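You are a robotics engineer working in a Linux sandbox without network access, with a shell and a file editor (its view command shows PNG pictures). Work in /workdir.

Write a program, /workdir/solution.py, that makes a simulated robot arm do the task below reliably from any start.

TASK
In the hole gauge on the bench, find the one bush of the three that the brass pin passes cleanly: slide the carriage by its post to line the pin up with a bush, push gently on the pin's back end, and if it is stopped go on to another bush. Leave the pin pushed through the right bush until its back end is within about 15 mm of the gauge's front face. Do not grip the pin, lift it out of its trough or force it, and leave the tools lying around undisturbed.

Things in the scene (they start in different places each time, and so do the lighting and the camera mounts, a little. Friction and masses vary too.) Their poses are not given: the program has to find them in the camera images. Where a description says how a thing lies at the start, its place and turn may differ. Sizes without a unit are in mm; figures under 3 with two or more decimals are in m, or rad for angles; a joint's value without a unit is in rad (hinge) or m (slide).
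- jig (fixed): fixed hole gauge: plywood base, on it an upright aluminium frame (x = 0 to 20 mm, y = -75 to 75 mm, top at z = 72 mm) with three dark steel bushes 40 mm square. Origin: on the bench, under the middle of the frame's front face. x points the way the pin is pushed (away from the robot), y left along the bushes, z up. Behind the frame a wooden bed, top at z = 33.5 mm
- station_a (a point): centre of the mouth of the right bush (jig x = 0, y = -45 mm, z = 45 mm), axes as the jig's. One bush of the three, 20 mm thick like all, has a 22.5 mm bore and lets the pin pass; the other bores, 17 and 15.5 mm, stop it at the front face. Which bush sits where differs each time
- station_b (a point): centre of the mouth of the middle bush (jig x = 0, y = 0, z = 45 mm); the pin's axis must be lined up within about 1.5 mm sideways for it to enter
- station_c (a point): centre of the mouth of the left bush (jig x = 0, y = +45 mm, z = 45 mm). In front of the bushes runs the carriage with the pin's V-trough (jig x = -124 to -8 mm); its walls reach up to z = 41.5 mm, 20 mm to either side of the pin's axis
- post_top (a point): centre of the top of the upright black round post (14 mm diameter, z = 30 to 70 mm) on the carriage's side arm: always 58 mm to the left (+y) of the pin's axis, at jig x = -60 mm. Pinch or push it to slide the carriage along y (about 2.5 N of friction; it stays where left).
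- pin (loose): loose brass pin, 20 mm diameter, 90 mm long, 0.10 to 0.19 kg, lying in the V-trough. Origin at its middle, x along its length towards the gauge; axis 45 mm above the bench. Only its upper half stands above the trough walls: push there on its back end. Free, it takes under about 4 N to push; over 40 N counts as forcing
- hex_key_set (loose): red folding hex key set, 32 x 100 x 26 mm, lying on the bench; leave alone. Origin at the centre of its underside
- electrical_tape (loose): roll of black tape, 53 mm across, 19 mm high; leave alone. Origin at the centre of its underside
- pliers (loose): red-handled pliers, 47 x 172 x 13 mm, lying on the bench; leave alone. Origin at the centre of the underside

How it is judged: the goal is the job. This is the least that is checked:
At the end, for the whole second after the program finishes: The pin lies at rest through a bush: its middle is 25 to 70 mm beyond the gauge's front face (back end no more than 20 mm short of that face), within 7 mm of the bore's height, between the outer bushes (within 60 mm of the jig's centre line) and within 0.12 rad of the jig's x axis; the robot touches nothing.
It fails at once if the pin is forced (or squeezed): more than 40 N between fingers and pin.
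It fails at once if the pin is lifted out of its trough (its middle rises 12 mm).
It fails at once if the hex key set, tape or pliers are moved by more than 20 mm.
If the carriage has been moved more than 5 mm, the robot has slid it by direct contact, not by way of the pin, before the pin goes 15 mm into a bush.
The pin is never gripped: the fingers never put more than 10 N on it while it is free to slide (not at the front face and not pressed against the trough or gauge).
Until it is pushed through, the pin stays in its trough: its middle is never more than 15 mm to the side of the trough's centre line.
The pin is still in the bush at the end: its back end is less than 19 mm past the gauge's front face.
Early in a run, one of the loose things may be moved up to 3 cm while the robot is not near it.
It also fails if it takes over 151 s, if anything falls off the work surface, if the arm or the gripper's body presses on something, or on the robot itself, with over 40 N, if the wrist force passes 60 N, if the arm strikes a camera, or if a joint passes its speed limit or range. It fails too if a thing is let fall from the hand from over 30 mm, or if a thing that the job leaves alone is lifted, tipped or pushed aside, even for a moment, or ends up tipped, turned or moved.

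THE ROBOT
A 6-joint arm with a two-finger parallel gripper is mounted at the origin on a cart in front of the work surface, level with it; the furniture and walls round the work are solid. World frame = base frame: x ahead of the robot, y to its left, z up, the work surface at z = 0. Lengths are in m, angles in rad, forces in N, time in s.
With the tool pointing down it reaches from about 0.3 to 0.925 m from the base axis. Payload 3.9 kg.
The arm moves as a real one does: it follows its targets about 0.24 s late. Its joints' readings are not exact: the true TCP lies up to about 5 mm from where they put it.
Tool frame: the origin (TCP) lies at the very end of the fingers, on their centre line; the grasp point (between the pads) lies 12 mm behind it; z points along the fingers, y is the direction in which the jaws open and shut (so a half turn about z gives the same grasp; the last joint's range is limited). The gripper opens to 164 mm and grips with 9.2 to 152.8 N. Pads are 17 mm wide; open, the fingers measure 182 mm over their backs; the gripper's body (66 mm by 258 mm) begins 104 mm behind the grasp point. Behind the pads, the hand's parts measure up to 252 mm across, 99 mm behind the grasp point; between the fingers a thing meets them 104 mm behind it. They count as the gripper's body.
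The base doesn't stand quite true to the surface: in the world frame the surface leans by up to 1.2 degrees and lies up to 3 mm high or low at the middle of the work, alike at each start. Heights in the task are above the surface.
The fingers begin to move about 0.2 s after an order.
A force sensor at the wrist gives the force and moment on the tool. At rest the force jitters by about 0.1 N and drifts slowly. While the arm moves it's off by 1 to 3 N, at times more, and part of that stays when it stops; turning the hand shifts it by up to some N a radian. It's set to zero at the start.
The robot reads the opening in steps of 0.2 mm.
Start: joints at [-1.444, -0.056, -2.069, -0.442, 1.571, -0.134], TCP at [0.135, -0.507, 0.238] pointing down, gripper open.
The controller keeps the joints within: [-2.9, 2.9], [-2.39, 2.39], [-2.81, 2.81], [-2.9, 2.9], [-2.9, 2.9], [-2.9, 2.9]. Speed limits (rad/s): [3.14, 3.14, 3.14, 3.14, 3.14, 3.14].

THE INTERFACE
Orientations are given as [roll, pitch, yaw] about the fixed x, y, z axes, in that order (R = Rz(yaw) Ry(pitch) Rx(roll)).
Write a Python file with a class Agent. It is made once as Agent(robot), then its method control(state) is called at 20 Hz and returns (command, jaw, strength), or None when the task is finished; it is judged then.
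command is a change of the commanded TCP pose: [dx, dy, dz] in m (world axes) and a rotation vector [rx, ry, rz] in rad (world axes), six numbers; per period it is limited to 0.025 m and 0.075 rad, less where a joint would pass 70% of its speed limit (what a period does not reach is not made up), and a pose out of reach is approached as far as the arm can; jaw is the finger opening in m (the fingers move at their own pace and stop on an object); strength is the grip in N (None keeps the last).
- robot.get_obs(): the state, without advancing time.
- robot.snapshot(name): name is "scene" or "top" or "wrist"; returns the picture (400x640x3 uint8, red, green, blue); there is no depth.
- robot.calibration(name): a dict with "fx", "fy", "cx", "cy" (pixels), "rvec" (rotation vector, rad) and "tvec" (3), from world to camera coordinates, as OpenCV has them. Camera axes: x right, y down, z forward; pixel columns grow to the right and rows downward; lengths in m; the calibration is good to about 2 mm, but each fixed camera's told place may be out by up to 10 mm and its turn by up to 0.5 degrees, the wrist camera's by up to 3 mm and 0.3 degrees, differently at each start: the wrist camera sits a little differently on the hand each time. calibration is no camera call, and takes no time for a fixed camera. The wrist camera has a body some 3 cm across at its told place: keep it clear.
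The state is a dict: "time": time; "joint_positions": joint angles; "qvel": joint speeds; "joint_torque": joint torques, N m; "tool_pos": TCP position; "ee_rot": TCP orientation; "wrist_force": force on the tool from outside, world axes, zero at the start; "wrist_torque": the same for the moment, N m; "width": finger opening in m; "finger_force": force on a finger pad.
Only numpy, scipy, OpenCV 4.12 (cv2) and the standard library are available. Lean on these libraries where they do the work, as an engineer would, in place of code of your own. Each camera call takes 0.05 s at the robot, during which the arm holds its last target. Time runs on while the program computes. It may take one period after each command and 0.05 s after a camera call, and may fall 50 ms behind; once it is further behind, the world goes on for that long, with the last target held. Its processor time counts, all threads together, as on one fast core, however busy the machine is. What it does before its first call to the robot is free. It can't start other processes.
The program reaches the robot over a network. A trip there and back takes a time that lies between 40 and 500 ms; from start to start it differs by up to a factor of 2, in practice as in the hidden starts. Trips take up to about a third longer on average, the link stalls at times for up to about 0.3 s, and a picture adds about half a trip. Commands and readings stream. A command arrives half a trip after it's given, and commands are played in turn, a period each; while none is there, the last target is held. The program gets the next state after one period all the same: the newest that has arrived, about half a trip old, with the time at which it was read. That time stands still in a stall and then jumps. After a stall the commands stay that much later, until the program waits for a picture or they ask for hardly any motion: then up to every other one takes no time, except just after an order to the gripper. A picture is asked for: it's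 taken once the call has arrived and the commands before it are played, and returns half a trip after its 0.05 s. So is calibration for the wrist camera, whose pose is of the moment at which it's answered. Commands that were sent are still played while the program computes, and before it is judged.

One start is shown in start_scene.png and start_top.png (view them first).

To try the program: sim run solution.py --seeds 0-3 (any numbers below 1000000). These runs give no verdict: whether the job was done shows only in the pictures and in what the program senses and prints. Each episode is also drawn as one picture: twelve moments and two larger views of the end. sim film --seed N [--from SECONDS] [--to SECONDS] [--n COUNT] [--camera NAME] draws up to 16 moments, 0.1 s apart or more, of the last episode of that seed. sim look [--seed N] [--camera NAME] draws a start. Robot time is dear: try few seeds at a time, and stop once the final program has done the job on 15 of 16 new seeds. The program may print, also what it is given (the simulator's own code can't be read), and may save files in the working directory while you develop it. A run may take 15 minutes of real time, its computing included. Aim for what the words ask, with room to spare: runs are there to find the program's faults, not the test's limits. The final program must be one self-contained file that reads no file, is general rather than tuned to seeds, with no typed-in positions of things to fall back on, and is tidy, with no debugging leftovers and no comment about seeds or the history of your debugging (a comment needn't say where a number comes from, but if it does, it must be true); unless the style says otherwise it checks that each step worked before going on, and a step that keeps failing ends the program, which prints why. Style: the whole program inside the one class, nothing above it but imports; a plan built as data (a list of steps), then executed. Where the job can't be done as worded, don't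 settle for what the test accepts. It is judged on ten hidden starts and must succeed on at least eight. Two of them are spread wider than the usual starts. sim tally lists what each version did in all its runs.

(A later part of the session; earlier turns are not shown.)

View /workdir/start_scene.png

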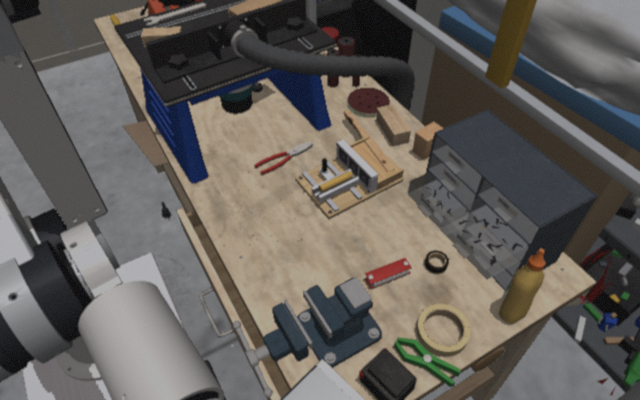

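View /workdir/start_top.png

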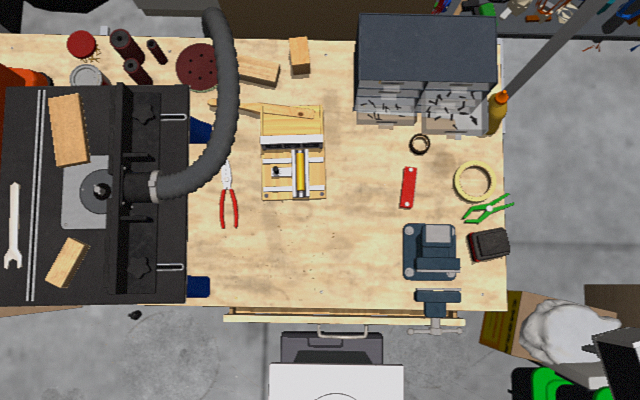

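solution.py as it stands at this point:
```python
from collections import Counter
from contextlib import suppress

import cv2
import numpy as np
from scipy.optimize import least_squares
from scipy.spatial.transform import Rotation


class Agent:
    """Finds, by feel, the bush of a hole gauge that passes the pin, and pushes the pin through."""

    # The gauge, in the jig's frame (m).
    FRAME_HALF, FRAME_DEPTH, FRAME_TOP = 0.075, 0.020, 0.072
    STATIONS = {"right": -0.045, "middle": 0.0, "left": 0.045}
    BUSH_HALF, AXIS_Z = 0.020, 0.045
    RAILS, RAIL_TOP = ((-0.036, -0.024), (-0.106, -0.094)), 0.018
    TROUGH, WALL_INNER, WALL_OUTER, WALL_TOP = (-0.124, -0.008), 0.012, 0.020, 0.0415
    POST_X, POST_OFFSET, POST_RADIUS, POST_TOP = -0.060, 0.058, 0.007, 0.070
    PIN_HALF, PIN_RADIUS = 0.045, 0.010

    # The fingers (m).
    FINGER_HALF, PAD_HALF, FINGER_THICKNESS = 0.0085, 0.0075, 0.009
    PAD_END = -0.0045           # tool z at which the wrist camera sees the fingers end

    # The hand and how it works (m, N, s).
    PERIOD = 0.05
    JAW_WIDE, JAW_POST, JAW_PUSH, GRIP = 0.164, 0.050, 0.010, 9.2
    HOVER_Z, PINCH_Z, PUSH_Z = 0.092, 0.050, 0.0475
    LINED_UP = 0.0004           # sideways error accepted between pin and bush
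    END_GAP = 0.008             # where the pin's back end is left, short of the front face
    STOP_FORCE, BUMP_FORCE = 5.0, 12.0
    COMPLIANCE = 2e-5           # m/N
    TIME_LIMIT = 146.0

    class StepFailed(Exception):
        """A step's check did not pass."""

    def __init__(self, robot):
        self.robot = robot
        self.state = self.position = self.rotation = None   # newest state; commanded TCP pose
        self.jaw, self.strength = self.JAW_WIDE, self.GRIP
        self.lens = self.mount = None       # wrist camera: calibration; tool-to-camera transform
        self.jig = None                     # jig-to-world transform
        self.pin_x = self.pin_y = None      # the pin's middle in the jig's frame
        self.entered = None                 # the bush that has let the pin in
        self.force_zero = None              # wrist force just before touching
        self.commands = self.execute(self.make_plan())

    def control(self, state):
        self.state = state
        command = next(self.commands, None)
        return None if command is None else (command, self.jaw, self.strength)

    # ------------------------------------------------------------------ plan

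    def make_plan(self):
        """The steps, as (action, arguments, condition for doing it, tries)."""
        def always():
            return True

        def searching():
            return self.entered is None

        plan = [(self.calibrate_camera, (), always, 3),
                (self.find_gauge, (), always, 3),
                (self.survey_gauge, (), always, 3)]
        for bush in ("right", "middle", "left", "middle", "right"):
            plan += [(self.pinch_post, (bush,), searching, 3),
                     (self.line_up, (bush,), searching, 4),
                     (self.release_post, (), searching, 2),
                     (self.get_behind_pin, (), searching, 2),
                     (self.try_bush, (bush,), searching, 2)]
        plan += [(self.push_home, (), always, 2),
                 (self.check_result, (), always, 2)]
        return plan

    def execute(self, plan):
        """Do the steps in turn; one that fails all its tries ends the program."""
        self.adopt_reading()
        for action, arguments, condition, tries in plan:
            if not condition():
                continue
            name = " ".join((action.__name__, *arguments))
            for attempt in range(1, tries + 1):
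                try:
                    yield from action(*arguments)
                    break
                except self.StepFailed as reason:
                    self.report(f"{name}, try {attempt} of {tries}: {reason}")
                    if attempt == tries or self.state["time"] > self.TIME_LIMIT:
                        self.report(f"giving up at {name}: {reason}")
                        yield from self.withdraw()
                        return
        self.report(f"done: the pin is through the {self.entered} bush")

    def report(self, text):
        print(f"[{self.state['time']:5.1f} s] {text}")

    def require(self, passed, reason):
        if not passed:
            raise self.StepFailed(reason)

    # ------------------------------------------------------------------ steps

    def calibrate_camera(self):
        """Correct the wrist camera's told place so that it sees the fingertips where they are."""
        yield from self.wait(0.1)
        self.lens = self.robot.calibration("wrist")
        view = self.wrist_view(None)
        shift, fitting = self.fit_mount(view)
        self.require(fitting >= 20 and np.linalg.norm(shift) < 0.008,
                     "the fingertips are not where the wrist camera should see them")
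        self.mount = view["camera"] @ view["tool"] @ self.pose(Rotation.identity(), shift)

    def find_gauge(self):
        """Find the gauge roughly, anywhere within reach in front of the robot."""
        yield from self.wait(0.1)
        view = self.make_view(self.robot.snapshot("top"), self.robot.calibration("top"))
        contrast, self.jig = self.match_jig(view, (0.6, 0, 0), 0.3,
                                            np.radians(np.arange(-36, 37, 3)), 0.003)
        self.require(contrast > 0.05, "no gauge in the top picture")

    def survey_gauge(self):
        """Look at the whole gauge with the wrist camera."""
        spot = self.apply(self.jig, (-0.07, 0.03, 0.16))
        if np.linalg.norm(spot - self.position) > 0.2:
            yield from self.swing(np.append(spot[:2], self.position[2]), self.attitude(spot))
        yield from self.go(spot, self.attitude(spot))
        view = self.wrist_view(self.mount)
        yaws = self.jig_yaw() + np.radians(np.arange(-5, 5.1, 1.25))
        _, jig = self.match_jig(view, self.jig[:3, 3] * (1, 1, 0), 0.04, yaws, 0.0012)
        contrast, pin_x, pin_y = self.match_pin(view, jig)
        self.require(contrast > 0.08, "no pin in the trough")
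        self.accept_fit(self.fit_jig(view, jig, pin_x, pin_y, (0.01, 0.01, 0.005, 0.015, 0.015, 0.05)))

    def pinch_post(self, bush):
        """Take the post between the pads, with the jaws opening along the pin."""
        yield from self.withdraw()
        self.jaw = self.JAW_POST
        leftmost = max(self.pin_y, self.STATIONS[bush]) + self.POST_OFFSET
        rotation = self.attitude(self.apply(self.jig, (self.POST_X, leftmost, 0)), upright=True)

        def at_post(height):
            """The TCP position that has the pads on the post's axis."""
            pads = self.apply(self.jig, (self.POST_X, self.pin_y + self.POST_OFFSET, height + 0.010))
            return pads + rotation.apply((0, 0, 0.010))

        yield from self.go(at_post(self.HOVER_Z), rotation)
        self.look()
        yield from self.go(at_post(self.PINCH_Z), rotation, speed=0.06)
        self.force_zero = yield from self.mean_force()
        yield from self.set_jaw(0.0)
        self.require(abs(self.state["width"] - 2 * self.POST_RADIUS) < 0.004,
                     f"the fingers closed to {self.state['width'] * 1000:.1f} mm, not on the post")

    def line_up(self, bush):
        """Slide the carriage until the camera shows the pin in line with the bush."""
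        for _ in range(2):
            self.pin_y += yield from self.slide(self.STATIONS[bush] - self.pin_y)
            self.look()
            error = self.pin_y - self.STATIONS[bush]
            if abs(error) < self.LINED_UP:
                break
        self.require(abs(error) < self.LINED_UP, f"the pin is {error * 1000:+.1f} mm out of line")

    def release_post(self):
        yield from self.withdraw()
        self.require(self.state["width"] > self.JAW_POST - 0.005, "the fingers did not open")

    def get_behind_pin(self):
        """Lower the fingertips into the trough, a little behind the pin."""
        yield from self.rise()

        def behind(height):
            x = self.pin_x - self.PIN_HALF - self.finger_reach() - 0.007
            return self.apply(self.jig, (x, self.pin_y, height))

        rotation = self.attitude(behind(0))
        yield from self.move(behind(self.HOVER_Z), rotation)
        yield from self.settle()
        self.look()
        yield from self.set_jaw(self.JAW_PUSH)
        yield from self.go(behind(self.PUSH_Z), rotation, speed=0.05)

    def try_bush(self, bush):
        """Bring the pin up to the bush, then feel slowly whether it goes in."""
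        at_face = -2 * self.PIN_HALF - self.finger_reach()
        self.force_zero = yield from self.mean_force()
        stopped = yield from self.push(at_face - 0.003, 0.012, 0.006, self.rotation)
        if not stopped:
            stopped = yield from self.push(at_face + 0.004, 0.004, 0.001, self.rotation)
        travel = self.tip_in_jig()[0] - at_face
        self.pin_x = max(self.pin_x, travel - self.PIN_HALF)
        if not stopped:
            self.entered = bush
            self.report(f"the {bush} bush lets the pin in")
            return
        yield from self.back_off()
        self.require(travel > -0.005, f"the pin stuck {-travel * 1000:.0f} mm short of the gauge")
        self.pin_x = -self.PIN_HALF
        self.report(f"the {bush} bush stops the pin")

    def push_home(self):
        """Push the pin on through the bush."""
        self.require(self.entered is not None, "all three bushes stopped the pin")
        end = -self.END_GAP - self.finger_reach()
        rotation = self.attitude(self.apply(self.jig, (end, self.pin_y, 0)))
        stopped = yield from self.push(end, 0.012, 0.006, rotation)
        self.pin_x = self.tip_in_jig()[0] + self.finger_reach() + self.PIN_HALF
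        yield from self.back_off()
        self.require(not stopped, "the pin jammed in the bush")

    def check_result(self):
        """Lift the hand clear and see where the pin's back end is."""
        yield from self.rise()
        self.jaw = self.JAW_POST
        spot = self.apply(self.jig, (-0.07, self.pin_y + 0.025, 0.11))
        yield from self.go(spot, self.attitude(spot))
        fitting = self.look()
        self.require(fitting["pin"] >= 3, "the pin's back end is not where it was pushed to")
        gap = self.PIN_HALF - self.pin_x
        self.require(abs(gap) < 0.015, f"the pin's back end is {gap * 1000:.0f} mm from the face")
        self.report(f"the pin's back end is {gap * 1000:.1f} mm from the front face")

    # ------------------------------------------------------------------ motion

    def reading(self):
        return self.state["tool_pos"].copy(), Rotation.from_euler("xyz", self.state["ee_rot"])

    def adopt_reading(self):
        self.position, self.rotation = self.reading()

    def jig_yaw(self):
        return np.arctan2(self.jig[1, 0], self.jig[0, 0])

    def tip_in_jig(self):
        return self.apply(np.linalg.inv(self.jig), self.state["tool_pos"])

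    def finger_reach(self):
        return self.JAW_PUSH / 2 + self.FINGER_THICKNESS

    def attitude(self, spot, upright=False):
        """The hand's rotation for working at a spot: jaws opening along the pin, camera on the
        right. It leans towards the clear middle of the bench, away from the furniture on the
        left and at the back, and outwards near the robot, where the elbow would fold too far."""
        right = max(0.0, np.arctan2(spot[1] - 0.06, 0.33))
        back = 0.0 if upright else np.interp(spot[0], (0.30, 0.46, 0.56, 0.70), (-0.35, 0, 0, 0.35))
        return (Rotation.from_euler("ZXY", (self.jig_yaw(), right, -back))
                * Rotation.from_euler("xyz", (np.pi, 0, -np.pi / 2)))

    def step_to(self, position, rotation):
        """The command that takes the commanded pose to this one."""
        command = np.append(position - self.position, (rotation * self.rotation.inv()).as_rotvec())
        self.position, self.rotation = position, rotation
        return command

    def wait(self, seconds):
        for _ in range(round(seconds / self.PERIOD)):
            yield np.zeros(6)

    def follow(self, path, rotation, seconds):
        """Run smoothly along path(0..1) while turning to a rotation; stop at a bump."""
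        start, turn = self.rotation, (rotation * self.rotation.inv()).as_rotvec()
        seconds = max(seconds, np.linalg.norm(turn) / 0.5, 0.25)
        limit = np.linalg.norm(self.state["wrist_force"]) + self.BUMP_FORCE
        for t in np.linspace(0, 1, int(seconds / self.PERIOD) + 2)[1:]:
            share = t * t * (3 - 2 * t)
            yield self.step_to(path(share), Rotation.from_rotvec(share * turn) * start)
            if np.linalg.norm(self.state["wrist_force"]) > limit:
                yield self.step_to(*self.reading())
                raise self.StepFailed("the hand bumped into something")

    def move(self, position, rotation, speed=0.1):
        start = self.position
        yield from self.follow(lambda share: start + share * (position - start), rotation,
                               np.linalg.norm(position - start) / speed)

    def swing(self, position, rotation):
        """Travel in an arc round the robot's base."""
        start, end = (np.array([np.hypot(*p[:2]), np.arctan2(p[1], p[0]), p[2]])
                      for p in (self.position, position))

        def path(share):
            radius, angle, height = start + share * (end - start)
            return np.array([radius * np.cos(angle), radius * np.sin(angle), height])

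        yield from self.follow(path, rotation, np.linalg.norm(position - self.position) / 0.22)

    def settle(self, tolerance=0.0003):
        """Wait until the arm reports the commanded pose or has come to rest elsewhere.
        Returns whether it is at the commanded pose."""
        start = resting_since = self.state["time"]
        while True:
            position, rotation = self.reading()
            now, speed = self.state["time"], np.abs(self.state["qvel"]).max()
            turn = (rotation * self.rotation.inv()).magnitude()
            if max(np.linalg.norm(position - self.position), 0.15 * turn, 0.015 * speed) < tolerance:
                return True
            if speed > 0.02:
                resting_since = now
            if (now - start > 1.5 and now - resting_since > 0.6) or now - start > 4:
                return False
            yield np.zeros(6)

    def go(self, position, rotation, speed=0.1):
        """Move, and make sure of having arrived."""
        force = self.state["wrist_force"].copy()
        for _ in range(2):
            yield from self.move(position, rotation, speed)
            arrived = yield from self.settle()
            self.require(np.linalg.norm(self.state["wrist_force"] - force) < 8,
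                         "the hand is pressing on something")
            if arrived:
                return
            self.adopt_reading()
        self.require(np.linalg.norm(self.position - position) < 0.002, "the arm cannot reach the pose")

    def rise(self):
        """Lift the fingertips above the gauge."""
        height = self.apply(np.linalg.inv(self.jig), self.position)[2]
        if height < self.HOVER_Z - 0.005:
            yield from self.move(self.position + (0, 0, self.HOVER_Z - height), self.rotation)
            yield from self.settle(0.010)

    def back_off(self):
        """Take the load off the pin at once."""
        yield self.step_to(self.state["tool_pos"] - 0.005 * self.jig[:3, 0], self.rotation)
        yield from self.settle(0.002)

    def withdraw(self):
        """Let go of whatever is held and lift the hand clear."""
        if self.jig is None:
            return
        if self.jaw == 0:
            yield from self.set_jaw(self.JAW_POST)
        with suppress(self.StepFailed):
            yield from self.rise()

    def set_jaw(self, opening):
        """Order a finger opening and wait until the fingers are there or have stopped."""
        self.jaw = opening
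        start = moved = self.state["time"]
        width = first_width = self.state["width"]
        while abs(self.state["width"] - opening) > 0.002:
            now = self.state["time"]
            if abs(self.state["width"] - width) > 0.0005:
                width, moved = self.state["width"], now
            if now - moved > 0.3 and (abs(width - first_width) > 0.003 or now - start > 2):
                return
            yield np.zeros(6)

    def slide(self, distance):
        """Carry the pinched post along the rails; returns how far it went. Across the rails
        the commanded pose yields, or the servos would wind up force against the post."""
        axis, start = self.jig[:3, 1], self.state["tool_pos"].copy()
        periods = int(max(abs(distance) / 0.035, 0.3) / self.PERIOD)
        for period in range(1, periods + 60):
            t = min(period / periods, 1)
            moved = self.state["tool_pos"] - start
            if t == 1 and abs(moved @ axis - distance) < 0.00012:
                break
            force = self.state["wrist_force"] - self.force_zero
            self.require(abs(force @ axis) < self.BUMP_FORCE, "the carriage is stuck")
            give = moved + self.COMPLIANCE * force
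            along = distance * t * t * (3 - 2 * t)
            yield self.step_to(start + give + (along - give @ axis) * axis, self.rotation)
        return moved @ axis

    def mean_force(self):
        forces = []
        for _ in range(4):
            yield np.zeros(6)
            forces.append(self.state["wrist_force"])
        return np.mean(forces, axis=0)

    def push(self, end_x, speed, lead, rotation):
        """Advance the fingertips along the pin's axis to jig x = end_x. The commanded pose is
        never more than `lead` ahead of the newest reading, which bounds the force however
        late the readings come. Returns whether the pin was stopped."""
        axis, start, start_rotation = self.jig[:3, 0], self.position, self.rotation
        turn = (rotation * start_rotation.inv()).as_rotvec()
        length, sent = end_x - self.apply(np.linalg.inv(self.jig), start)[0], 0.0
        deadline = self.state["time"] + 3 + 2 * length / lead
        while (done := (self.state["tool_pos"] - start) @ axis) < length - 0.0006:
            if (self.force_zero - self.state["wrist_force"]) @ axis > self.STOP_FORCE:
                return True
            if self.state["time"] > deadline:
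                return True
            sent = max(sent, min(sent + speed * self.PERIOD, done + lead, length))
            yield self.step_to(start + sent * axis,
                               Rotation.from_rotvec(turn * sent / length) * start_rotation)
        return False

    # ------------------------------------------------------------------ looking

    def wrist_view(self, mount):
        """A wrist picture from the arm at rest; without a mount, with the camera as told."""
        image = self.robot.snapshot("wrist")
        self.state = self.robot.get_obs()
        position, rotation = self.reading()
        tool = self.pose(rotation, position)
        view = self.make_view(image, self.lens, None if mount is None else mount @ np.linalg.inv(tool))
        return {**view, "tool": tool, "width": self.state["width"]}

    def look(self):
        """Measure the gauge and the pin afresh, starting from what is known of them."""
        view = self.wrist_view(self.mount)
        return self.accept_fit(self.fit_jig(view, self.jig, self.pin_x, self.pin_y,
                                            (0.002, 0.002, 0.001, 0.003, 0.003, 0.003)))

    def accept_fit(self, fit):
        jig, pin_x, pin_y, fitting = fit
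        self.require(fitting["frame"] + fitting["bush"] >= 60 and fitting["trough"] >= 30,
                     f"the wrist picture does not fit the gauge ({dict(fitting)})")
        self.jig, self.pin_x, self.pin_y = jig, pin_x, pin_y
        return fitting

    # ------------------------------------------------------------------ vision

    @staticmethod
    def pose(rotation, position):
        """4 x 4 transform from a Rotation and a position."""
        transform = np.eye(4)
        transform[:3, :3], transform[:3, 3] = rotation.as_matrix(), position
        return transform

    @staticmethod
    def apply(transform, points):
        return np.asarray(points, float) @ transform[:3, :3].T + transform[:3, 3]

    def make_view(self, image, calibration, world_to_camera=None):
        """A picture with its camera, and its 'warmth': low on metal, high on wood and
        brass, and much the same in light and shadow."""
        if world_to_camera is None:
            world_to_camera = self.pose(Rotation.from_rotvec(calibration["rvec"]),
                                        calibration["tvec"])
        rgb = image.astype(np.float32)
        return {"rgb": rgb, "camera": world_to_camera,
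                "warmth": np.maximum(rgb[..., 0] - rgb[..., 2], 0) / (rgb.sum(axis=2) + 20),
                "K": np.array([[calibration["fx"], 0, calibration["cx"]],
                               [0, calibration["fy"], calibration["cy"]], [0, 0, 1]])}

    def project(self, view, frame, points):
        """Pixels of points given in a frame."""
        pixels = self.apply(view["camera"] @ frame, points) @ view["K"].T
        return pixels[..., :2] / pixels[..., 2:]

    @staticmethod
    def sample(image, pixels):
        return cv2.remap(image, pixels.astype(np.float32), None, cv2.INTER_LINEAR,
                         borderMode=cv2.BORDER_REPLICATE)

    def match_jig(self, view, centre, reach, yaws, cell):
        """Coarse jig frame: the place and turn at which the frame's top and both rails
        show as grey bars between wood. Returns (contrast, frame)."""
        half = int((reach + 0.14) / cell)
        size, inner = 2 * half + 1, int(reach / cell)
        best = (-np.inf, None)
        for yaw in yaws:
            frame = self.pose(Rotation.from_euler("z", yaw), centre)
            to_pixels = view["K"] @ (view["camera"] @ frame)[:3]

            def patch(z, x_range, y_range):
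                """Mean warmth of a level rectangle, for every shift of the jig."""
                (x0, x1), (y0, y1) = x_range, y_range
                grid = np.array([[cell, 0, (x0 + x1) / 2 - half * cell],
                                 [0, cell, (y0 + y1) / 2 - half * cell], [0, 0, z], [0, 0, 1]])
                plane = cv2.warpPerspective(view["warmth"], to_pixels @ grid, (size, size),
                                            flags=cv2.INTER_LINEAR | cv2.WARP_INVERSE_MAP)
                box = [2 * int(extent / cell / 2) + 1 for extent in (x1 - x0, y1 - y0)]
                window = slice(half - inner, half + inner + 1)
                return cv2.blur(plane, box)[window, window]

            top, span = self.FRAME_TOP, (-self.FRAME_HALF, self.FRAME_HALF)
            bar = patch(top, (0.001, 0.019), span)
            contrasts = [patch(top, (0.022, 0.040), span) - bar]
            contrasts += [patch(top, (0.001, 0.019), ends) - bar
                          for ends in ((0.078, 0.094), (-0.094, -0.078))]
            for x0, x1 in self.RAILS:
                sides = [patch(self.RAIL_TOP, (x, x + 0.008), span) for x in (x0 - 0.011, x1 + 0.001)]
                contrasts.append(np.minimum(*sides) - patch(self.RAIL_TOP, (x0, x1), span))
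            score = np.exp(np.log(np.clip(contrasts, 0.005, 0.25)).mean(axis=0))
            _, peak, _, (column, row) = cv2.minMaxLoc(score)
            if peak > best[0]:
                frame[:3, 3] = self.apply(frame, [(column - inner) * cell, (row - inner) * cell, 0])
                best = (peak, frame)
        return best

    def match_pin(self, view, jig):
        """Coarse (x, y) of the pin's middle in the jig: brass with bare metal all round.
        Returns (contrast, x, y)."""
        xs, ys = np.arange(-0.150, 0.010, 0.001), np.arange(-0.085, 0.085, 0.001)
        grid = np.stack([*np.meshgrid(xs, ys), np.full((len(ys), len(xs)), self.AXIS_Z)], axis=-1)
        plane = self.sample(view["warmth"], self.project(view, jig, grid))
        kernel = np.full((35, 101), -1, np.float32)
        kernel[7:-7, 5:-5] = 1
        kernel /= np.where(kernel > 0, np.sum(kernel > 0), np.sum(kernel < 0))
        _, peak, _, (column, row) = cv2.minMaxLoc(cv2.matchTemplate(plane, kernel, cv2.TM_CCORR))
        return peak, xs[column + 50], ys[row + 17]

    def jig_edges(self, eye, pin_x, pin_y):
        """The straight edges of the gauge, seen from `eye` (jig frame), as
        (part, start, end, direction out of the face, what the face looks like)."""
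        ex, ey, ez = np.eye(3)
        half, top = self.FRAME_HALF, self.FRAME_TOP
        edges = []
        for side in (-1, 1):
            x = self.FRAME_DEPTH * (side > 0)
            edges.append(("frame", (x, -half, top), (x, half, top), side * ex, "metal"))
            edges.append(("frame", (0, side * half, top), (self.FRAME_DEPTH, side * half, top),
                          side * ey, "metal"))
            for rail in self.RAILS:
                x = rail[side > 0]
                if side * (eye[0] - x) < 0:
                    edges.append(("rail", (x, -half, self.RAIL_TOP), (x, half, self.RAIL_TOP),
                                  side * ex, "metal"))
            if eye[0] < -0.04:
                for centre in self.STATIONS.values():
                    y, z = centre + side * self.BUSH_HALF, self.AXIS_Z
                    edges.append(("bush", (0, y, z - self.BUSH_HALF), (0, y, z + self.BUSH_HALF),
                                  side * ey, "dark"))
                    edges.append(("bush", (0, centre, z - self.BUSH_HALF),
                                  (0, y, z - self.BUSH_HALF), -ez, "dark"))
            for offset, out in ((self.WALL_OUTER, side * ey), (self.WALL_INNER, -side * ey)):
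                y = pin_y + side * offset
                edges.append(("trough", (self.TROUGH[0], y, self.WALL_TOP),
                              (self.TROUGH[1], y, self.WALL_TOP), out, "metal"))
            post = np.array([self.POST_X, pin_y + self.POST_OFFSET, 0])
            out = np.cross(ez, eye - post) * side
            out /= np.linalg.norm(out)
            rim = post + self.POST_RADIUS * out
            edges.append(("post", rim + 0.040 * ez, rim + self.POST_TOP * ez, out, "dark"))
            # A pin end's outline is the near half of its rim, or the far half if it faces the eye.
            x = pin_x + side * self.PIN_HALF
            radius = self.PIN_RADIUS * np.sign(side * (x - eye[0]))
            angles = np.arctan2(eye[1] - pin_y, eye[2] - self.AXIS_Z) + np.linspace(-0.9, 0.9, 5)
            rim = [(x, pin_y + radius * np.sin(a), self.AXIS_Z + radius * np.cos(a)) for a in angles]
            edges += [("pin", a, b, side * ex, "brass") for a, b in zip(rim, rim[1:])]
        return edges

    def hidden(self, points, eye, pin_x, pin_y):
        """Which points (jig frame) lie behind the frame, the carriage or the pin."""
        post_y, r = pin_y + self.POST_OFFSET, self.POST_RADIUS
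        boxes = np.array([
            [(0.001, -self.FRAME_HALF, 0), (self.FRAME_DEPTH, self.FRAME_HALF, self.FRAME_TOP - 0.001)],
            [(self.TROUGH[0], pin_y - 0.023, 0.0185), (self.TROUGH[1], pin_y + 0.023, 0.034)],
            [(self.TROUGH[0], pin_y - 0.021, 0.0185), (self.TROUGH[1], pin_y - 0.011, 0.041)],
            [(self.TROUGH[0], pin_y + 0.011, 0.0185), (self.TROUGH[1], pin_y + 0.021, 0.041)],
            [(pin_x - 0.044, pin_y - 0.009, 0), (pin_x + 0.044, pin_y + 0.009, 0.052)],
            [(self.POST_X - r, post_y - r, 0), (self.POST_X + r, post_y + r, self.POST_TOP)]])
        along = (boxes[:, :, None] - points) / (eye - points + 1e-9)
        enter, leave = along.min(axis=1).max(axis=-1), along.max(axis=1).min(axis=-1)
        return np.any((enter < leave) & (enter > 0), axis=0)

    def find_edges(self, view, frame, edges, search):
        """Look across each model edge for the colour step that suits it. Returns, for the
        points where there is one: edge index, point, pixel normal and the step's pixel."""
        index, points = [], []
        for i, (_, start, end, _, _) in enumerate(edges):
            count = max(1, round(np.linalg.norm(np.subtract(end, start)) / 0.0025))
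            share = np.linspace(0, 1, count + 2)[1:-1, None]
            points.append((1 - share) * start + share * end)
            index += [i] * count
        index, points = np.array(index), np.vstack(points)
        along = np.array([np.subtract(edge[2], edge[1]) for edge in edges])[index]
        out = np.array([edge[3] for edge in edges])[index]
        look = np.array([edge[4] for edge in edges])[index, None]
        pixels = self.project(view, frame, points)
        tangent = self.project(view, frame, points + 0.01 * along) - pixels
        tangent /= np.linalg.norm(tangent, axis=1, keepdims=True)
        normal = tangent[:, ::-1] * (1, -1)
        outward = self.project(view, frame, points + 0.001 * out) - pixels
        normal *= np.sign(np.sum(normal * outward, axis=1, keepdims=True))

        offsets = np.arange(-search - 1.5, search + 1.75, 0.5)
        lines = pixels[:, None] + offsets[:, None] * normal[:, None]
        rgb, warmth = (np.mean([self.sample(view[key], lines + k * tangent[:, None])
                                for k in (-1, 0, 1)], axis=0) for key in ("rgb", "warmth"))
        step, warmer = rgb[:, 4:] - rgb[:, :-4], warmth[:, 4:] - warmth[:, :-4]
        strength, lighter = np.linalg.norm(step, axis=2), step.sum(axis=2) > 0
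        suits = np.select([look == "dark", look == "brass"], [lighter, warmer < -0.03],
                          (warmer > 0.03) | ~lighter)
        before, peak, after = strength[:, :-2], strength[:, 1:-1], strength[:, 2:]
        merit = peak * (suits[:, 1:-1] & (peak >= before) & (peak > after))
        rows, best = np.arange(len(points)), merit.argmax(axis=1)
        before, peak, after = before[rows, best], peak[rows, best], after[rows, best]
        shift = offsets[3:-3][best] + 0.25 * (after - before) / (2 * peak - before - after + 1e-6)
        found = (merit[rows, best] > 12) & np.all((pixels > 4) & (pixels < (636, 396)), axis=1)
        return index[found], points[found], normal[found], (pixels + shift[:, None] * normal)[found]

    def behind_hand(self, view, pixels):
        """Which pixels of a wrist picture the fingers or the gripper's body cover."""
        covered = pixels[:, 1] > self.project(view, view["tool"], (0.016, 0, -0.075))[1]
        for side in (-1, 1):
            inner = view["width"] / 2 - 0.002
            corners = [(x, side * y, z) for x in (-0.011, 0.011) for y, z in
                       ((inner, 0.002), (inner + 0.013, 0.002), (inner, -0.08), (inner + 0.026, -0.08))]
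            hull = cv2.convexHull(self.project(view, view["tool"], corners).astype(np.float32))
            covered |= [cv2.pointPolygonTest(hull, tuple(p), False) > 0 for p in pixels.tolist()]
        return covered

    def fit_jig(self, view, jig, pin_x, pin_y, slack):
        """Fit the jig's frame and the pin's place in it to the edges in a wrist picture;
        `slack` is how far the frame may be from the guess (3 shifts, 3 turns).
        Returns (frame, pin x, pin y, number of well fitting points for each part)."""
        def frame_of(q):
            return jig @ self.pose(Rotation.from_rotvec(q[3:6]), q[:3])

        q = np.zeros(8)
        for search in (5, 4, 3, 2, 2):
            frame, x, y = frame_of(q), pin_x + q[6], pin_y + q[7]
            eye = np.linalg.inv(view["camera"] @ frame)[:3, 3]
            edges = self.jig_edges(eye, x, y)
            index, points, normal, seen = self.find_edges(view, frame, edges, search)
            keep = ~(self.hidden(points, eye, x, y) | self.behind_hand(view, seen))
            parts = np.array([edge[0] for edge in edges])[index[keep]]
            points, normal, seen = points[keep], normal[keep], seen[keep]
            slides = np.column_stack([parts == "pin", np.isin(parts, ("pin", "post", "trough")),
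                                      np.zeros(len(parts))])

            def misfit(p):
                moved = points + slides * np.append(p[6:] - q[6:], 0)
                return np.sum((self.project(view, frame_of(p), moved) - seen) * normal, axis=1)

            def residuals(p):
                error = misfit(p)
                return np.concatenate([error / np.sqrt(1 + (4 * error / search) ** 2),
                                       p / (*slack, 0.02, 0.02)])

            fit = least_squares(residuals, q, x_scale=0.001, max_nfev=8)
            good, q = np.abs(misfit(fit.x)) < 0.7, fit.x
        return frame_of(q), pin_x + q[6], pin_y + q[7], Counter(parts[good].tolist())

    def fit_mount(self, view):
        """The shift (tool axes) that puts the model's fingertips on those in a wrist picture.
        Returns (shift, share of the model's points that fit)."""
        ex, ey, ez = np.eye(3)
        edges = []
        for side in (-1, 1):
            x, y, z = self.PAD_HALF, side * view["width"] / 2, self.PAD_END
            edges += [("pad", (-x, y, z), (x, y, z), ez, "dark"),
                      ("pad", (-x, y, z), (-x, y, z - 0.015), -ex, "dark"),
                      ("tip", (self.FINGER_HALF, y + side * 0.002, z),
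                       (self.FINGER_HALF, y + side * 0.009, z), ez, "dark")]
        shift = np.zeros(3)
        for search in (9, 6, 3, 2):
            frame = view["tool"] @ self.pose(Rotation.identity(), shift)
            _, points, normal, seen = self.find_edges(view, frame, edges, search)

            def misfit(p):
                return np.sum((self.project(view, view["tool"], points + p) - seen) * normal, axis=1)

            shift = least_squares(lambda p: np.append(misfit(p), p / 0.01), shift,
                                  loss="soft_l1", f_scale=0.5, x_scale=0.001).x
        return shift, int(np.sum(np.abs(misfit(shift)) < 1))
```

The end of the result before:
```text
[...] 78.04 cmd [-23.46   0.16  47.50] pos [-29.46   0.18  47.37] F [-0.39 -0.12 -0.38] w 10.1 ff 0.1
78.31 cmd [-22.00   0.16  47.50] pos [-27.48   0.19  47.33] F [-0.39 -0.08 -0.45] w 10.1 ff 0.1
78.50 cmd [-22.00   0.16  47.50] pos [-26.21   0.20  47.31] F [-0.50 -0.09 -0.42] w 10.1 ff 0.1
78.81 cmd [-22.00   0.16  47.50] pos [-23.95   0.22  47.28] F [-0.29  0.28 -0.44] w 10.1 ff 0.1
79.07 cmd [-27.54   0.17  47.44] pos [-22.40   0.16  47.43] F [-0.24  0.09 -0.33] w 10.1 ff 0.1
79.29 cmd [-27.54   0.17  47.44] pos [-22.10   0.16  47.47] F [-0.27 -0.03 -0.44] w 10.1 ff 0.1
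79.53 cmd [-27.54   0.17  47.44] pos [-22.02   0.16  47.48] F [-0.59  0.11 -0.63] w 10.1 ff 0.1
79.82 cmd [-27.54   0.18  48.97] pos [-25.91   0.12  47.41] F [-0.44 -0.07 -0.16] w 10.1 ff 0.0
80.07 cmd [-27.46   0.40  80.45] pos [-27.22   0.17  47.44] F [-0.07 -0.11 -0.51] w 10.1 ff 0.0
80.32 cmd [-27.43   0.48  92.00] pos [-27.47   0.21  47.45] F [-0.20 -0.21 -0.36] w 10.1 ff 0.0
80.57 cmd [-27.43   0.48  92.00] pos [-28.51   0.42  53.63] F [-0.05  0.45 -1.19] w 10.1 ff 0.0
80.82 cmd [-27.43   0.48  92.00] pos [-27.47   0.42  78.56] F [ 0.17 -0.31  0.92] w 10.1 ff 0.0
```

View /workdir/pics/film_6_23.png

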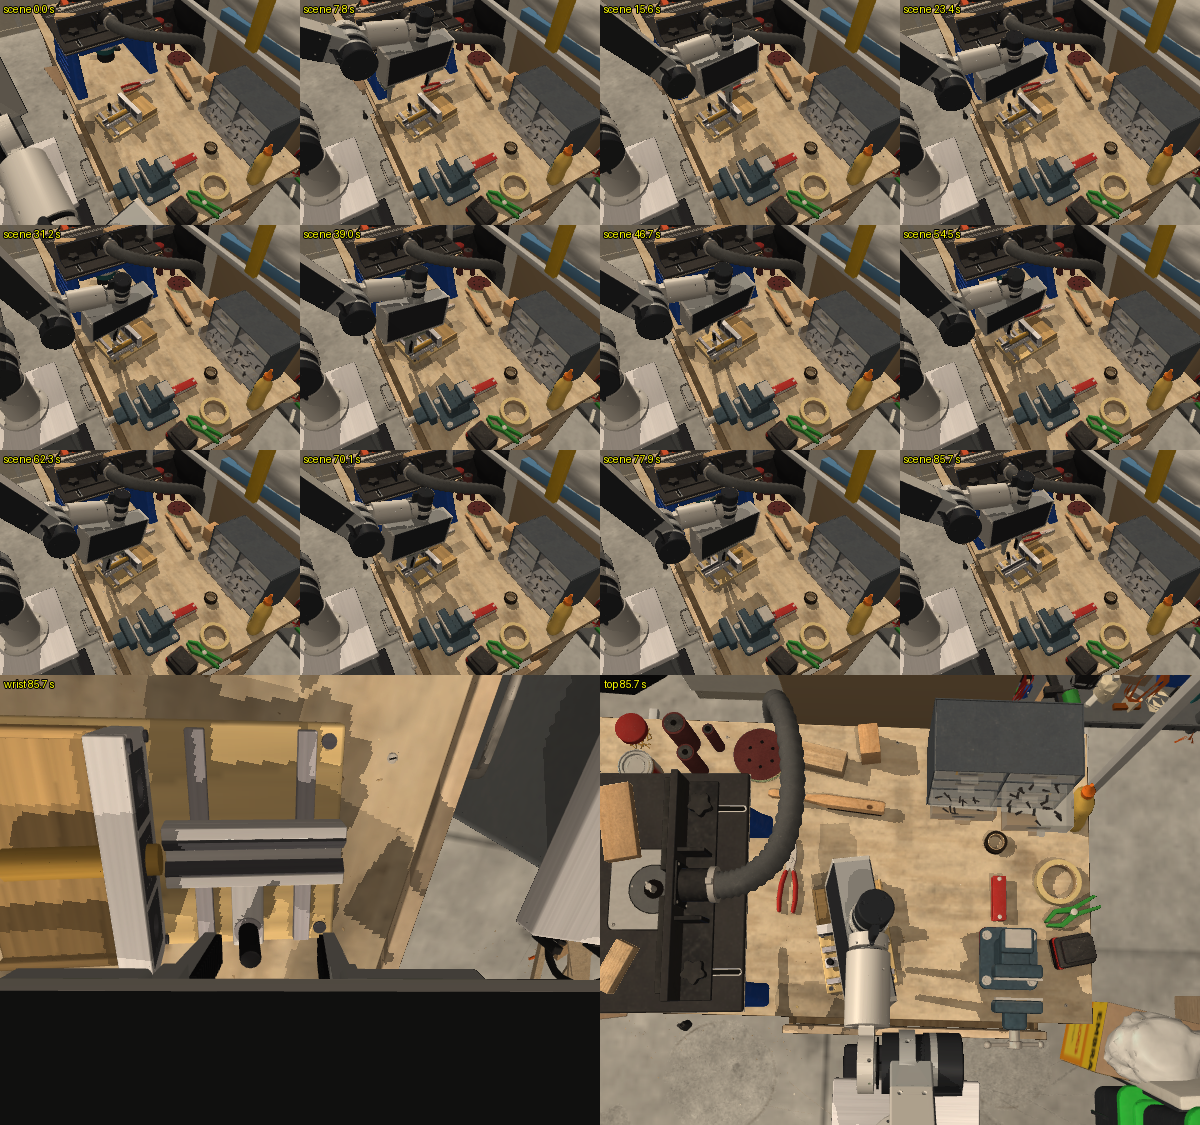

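```bash
cd /workdir; python3 - <<'E'
s=open('solution.py').read()
def rep(a,b):
    global s
    assert s.count(a)==1,a
    s=s.replace(a,b)
def between(a,b,new):
    global s
    i=s.index(a);j=s.index(b,i);s=s[:i]+new+s[j:]
between('    def slide(self','    def mean_force','''    def slide(self, distance):
        """Carry the pinched post along the rails; returns how far it went. Across the rails
        the commanded pose yields, or the servos would wind up force against the post."""
        axis = self.jig[:3, 1]
        start, first = self.position @ axis, self.state["tool_pos"] @ axis
        periods = int(max(abs(distance) / 0.035, 0.2) / self.PERIOD)
        mark = first
        for period in range(1, periods + 80):
            t, now = min(period / periods, 1), self.state["time"]
            here = self.state["tool_pos"] @ axis
            if period <= periods:
                all_sent = moved = now
            elif abs(here - mark) > 0.00005:
                mark, moved = here, now
            elif now - moved > 0.3 and now - all_sent > 1.1:
                break
            force = self.state["wrist_force"] - self.force_zero
            self.require(abs(force @ axis) < self.BUMP_FORCE, "the carriage is stuck")
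            give = self.state["tool_pos"] + self.COMPLIANCE * force
            along = start + distance * t * t * (3 - 2 * t)
            yield self.step_to(give + (along - give @ axis) * axis, self.rotation)
        return here - first

''')
between('    def finger_reach','    def attitude','''    def finger_reach(self, rotation):
        """How far ahead of the TCP the back of the leading finger meets the pin: at the
        fingertip if the hand leans back, otherwise at the top of the pin."""
        lean = np.arcsin(rotation.apply((0, 0, 1)) @ self.jig[:3, 0])
        tip = self.JAW_PUSH / 2 + self.FINGER_THICKNESS
        up_to_top = self.AXIS_Z + self.PIN_RADIUS - self.PUSH_Z - tip * np.sin(lean)
        return tip * np.cos(lean) + up_to_top * max(0.0, np.tan(self.FINGER_TAPER - lean))

''')
rep('''    PAD_END =''','''    FINGER_TAPER = 0.08         # slope of a finger's back, rad
    PAD_END =''')
between('    def get_behind_pin','    def try_bush','''    def get_behind_pin(self):
        """Lower the fingertips into the trough, a little behind the pin. They stay slightly
        apart, so that the weak grip gives way before the pin can be forced."""
        yield from self.rise()
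        self.jaw = self.JAW_PUSH
        rotation = self.attitude(self.apply(self.jig, (-0.12, self.pin_y, 0)))

        def behind(left, height):
            x = self.pin_x - self.PIN_HALF - self.finger_reach(rotation) - 0.007
            return self.apply(self.jig, (x, self.pin_y + left, height))

        yield from self.go(behind(0.02, self.HOVER_Z), rotation)
        self.require(abs(self.state["width"] - self.JAW_PUSH) < 0.002, "the fingers did not close")
        self.look()
        yield from self.go(behind(0, self.PUSH_Z), rotation, speed=0.05)

''')
rep('-2 * self.PIN_HALF - self.finger_reach()','-2 * self.PIN_HALF - self.finger_reach(self.rotation)')
rep('at_face + 0.004','at_face + 0.005')
rep('''        end = -self.END_GAP - self.finger_reach()
        rotation = self.attitude(self.apply(self.jig, (end, self.pin_y, 0)))
        stopped = yield from self.push(end, 0.012, 0.006, rotation)
        self.pin_x = self.tip_in_jig()[0] + self.finger_reach() + self.PIN_HALF
''','''        rotation = self.attitude(self.apply(self.jig, (-0.02, self.pin_y, 0)))
        reach = self.finger_reach(rotation)
        stopped = yield from self.push(-self.END_GAP - reach, 0.012, 0.006, rotation)
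        self.pin_x = self.tip_in_jig()[0] + reach + self.PIN_HALF
''')
rep('0.050, 0.010, 9.2','0.050, 0.007, 9.2')
rep('0.050, 0.0475','0.050, 0.0485')
between('        return self.accept_fit(self.fit_jig(view, self.jig','    def accept_fit','''        slack = (0.002, 0.002, 0.001, 0.003, 0.003, 0.003)
        fit = self.fit_jig(view, self.jig, self.pin_x, self.pin_y, slack)
        if fit[3]["pin"] < 3 or fit[3]["trough"] < 30:      # not where it was: search for it
            fit = self.fit_jig(view, self.jig, *self.match_pin(view, self.jig), slack)
        self.accept_fit(fit)

''')
between('        self.require(fitting["frame"]','    # ------------------------------------------------------------------ vision','''        self.require(fitting["frame"] + fitting["bush"] >= 50 and fitting["trough"] >= 30
                     and fitting["pin"] >= 3,
                     f"the wrist picture does not fit the gauge and pin ({dict(fitting)})")
        self.jig, self.pin_x, self.pin_y = jig, pin_x, pin_y

''')
rep('''        fitting = self.look()
        self.require(fitting["pin"] >= 3, "the pin's back end is not where it was pushed to")
''','''        self.look()
''')
rep('''        contrast, pin_x, pin_y = self.match_pin(view, jig)
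        self.require(contrast > 0.08, "no pin in the trough")
        self.accept_fit(self.fit_jig(view, jig, pin_x, pin_y, (0.01, 0.01, 0.005, 0.015, 0.015, 0.05)))
''','''        slack = (0.01, 0.01, 0.005, 0.015, 0.015, 0.05)
        self.accept_fit(self.fit_jig(view, jig, *self.match_pin(view, jig), slack))
''')
rep('''        return peak, xs[''','''        self.require(peak > 0.08, "the pin is not where it should be")
        return xs[''')
rep('''bare metal all round.
        Returns (contrast, x, y)."""''','''bare metal all round."""''')
between('        for _ in range(2):\n            self.pin_y +=','        self.require(abs(error) < self.LINED_UP','''        for _ in range(3):
            self.pin_y += yield from self.slide(self.STATIONS[bush] - self.pin_y)
            self.look()
            error = self.pin_y - self.STATIONS[bush]
            if abs(error) < self.LINED_UP:
                break
''')
rep('(self.line_up, (bush,), searching, 4)','(self.line_up, (bush,), searching, 2)')
rep('''        spot = self.apply(self.jig, (-0.07, 0.03, 0.16))
''','''        spot = self.apply(self.jig, (-0.07 + 0.02 * (self.attempt - 1), 0.03, 0.16))
''')
rep('''with the wrist camera."""''','''with the wrist camera, from a new spot at each try."""''')
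between('            for attempt in range(1','        self.report(f"done','''            for self.attempt in range(1, tries + 1):
                try:
                    self.require(self.state["time"] < self.TIME_LIMIT, "out of time")
                    yield from action(*arguments)
                    break
                except self.StepFailed as reason:
                    self.report(f"{name}, try {self.attempt} of {tries}: {reason}")
            else:
                self.report(f"giving up: {name} keeps failing")
                yield from self.withdraw()
                return
''')
rep('''        self.commands = self''','''        self.attempt = 0                    # which try of the present step this is
        self.commands = self''')
rep('all three bushes stopped the pin','every bush stopped the pin')
open('solution.py','w').write(s)
E
cat > pk.py <<'E'
import sys,pickle,glob,numpy as np
for f in sorted(glob.glob('d/run_*'))[-int(sys.argv[1]):]:
    L=pickle.load(open(f,'rb'));seg=[];cur=None
    for s,p,j,w in L['st']:
        F=np.linalg.norm(s['wrist_force'])
        if F>4:
            if cur is None or s['time']-cur[1]>1: cur=[s['time'],s['time'],0,None,w];seg.append(cur)
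            cur[1]=s['time']
            if F>cur[2]:cur[2]=F;cur[3]=j[:3,:3].T@s['wrist_force']
    print(f[-10:],'q3min %.2f'%min(s['joint_positions'][2] for s,*_ in L['st']),' | '.join('%s t%.0f %s'%('post' if c[4]==0 else 'pin',c[0],np.round(c[3]).astype(int)) for c in seg))
E
python3 pk.py 1; cat solution.py wrap.txt > dev.py; sim run dev.py --seeds 1,2,6,20; python3 pk.py 4
```

```text
064002.pkl q3min -2.62 post t20 [-21  -1  29] | post t27 [-8 -1 11] | pin t43 [-8  0  5] | post t51 [-8 -1 12]
seed 1: ran (51.35 s, 0.62 s of it while the program computed)
  peaks (forces smoothed over 0.04 s; joint_speed as a share of its limit): {'wrist_N': 16.67, 'joint_speed': 0.21}
  printed:
       mount [-2.4 -2.2  1.5] 30 [ 0.0745  0.0159 -0.2332]
       9.2 fit [665.7 113.7   4.8] [ 0.09 -0.59  9.97] pin -66.3 -14.41 [122, 144, 108, 171, 24, 15] F [-0.1  0.1  0.1] w 164.0 q3 -2.09
       11.7 fit [665.9 113.8   4.8] [ 0.13 -0.59  9.93] pin -66.4 -14.51 [123, 143, 46, 131, 17, 16] F [ 0.3 -0.  -0.2] w 50.0 q3 -2.05
       17.7 fit [666.  114.2   4.7] [ 0.17 -0.54  9.93] pin -66.6 -43.06 [68, 118, 23, 129, 0, 16] F [-2.6  2.3  9.4] w 13.9 q3 -2.07
       19.9 fit [666.1 114.3   4.5] [ 0.22 -0.52  9.94] pin -66.6 -44.98 [72, 115, 22, 130, 0, 16] F [-3.1  1.9 10.2] w 13.9 q3 -2.07
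       24.4 fit [666.3 114.6   4.1] [ 0.26 -0.52  9.89] pin -66.5 -44.76 [64, 77, 23, 167, 0, 11] F [0.2 0.1 0.3] w 7.0 q3 -2.25
    [ 35.7 s] the right bush lets the pin in
       49.3 fit [665.9 114.5   4. ] [ 0.25 -0.55  9.93] pin 37.7 -44.78 [72, 64, 30, 170, 8, 8] F [ 0.3  0.1 -0. ] w 50.0 q3 -2.16
    [ 49.3 s] the pin's back end is 7.3 mm from the front face
    [ 49.3 s] done: the pin is through the right bush
    d/run_1799219210034581217.pkl
seed 2: ran (66.42 s, 0.77 s of it while the program computed)
  peaks (forces smoothed over 0.04 s; joint_speed as a share of its limit): {'wrist_N': 16.13, 'joint_speed': 0.24}
  printed:
       mount [-3.1  0.6  2.4] 30 [ 0.0745  0.0159 -0.2332]
       8.8 fit [594.9 105.1   3.2] [-0.2   0.1  -9.89] pin -66.1 -6.48 [133, 98, 77, 117, 12, 16] F [-0.1 -0.2 -0. ] w 164.0 q3 -2.22
       11.1 fit [595.2 105.2   4. ] [-0.2   0.09 -9.86] pin -66.1 -6.66 [100, 124, 62, 97, 12, 16] F [ 0.2 -0.5 -0.2] w 50.0 q3 -2.30
       17.4 fit [595.5 105.2   4.3] [-0.15  0.06 -9.84] pin -66.0 -45.35 [54, 87, 53, 103, 0, 11] F [ 2.6  2.1 -3.6] w 13.9 q3 -2.36
       21.6 fit [595.7 105.2   3.3] [-0.07  0.02 -9.9 ] pin -65.8 -45.02 [66, 54, 22, 114, 0, 11] F [-0.1 -0.1 -0.1] w 7.0 q3 -2.46
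    [ 30.2 s] the right bush stops the pin
       33.5 fit [595.4 105.4   3.5] [-0.05  0.06 -9.92] pin -45.0 -45.25 [93, 96, 70, 124, 12, 16] F [-0.  -0.3 -0.1] w 50.0 q3 -2.33
       39.7 fit [595.4 105.2   4.5] [-0.07  0.06 -9.83] pin -45.2 0.14 [75, 111, 54, 134, 0, 16] F [-0.7 -2.8  3.5] w 13.9 q3 -2.33
       43.6 fit [595.6 105.2   3.7] [-0.   -0.06 -9.88] pin -45.0 0.31 [95, 93, 59, 122, 0, 11] F [-0.2 -0.3 -0.1] w 7.0 q3 -2.41
    [ 51.9 s] the middle bush lets the pin in
       64.4 fit [595.4 105.4   3.7] [-0.02 -0.05 -9.91] pin 36.0 0.30 [107, 108, 59, 171, 12, 12] F [-0.1 -0.4 -0. ] w 50.0 q3 -2.31
    [ 64.4 s] the pin's back end is 9.0 mm from the front face
    [ 64.4 s] done: the pin is through the middle bush
    d/run_1799219227387878206.pkl
seed 6: ran (33.92 s, 0.76 s of it while the program computed)
  peaks (forces smoothed over 0.04 s; joint_speed as a share of its limit): {'wrist_N': 16.51, 'joint_speed': 0.22}
  printed:
       mount [-1.3  0.8 -0.4] 30 [ 0.0745  0.0159 -0.2332]
       9.1 fit [661.4 125.3   4.6] [-0.04 -0.61 -3.37] pin -73.0 20.86 [132, 144, 80, 140, 12, 16] F [0.  0.1 0.7] w 164.0 q3 -2.15
       11.6 fit [661.6 125.3   4.4] [-0.08 -0.54 -3.29] pin -73.3 20.70 [93, 110, 20, 138, 12, 16] F [-0.2 -0.5  0.4] w 50.0 q3 -2.11
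       18.7 fit [661.6 125.6   4.6] [-0.07 -0.52 -3.31] pin -73.2 -45.52 [40, 114, 24, 135, 0, 13] F [ 1.   2.7 -2.3] w 13.9 q3 -2.16
       20.7 fit [661.7 125.6   4.7] [-0.05 -0.52 -3.31] pin -73.2 -45.57 [39, 116, 24, 136, 0, 10] F [-5.1 -1.7  3.5] w 13.9 q3 -2.16
       24.0 fit [661.6 125.5   4.7] [-0.04 -0.52 -3.32] pin -73.1 -44.58 [44, 118, 25, 136, 0, 11] F [ 1.2 -2.3  1. ] w 13.9 q3 -2.16
    [ 24.0 s] line_up right, try 1 of 2: the pin is +0.4 mm out of line
       25.8 fit [661.6 125.5   4.8] [-0.03 -0.53 -3.32] pin -73.1 -44.56 [43, 118, 27, 135, 0, 10] F [2.9 2.5 0.3] w 13.9 q3 -2.16
       28.3 fit [661.6 125.5   4.7] [-0.02 -0.53 -3.31] pin -73.1 -45.46 [40, 116, 24, 135, 0, 12] F [ 0.9  2.6 -0.2] w 13.9 q3 -2.16
       30.1 fit [661.6 125.6   4.7] [-0.01 -0.53 -3.31] pin -73.1 -45.46 [40, 117, 26, 133, 0, 10] F [-1.1 -2.4 -0.1] w 13.9 q3 -2.16
    [ 30.1 s] line_up right, try 2 of 2: the pin is -0.5 mm out of line
    [ 30.1 s] giving up: line_up right keeps failing
    d/run_1799219195088533471.pkl
seed 20: ran (79.61 s, 0.78 s of it while the program computed)
  peaks (forces smoothed over 0.04 s; joint_speed as a share of its limit): {'wrist_N': 9.46, 'joint_speed': 0.24}
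  printed:
       mount [-1.2 -0.1  1. ] 29 [ 0.0745  0.0159 -0.2332]
       9.8 fit [502.5 117.9   4.9] [ 0.34 -0.61  0.08] pin -63.7 -10.27 [132, 117, 67, 145, 12, 16] F [ 0.3 -0.1  0.2] w 164.0 q3 -2.36
       12.7 fit [502.4 118.    4.7] [ 0.35 -0.54  0.1 ] pin -63.8 -10.62 [119, 141, 65, 146, 23, 16] F [0.1 0.1 0.2] w 50.0 q3 -2.52
       19.6 fit [502.5 118.    5.2] [ 0.39 -0.5   0.1 ] pin -64.0 -45.27 [41, 116, 46, 143, 0, 11] F [0.  2.6 0.9] w 13.7 q3 -2.57
       24.6 fit [503.  118.6   5. ] [ 0.41 -0.57  0.09] pin -63.9 -45.27 [30, 74, 29, 179, 0, 15] F [ 0.4  0.2 -0.2] w 7.0 q3 -2.48
    [ 35.2 s] the right bush stops the pin
       39.1 fit [502.3 117.9   4.6] [ 0.45 -0.46  0.13] pin -44.7 -44.93 [100, 101, 61, 141, 20, 16] F [-0.1  0.1  0.1] w 50.0 q3 -2.52
       46.2 fit [502.3 117.8   5.1] [ 0.38 -0.37  0.14] pin -44.9 -0.16 [56, 110, 59, 149, 0, 12] F [ 2.4 -2.2  2.6] w 13.7 q3 -2.57
       51.0 fit [502.7 118.3   4.9] [ 0.4  -0.39  0.11] pin -45.0 -0.24 [58, 114, 56, 150, 1, 16] F [ 0.4  0.2 -0. ] w 7.0 q3 -2.44
    [ 61.0 s] the middle bush lets the pin in
       77.2 fit [502.4 118.    4.6] [ 0.38 -0.43  0.11] pin 35.9 0.11 [110, 118, 62, 177, 21, 9] F [ 0.2 -0.2  0.3] w 50.0 q3 -2.44
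    [ 77.2 s] the pin's back end is 9.1 mm from the front face
    [ 77.2 s] done: the pin is through the middle bush
    d/run_1799219242253077149.pkl
seed 1 drawn, picture: /workdir/pics/film_10_1.png
seed 2 drawn, picture: /workdir/pics/film_10_2.png
seed 6 drawn, picture: /workdir/pics/film_10_6.png
seed 20 drawn, picture: /workdir/pics/film_10_20.png
4 run
533471.pkl q3min -2.16 post t14 [-19  -4  17] | post t21 [-5 -2  4] | post t26 [ 3  3 -1]
581217.pkl q3min -2.28 post t15 [-17  -1  15]
878206.pkl q3min -2.52 post t14 [-6 -3  8] | pin t29 [-12  -2  12] | post t36 [-16  -1  12]
077149.pkl q3min -2.57 post t16 [-4 -2  6] | pin t34 [-8 -1  5] | post t42 [-5 -1  5]
```

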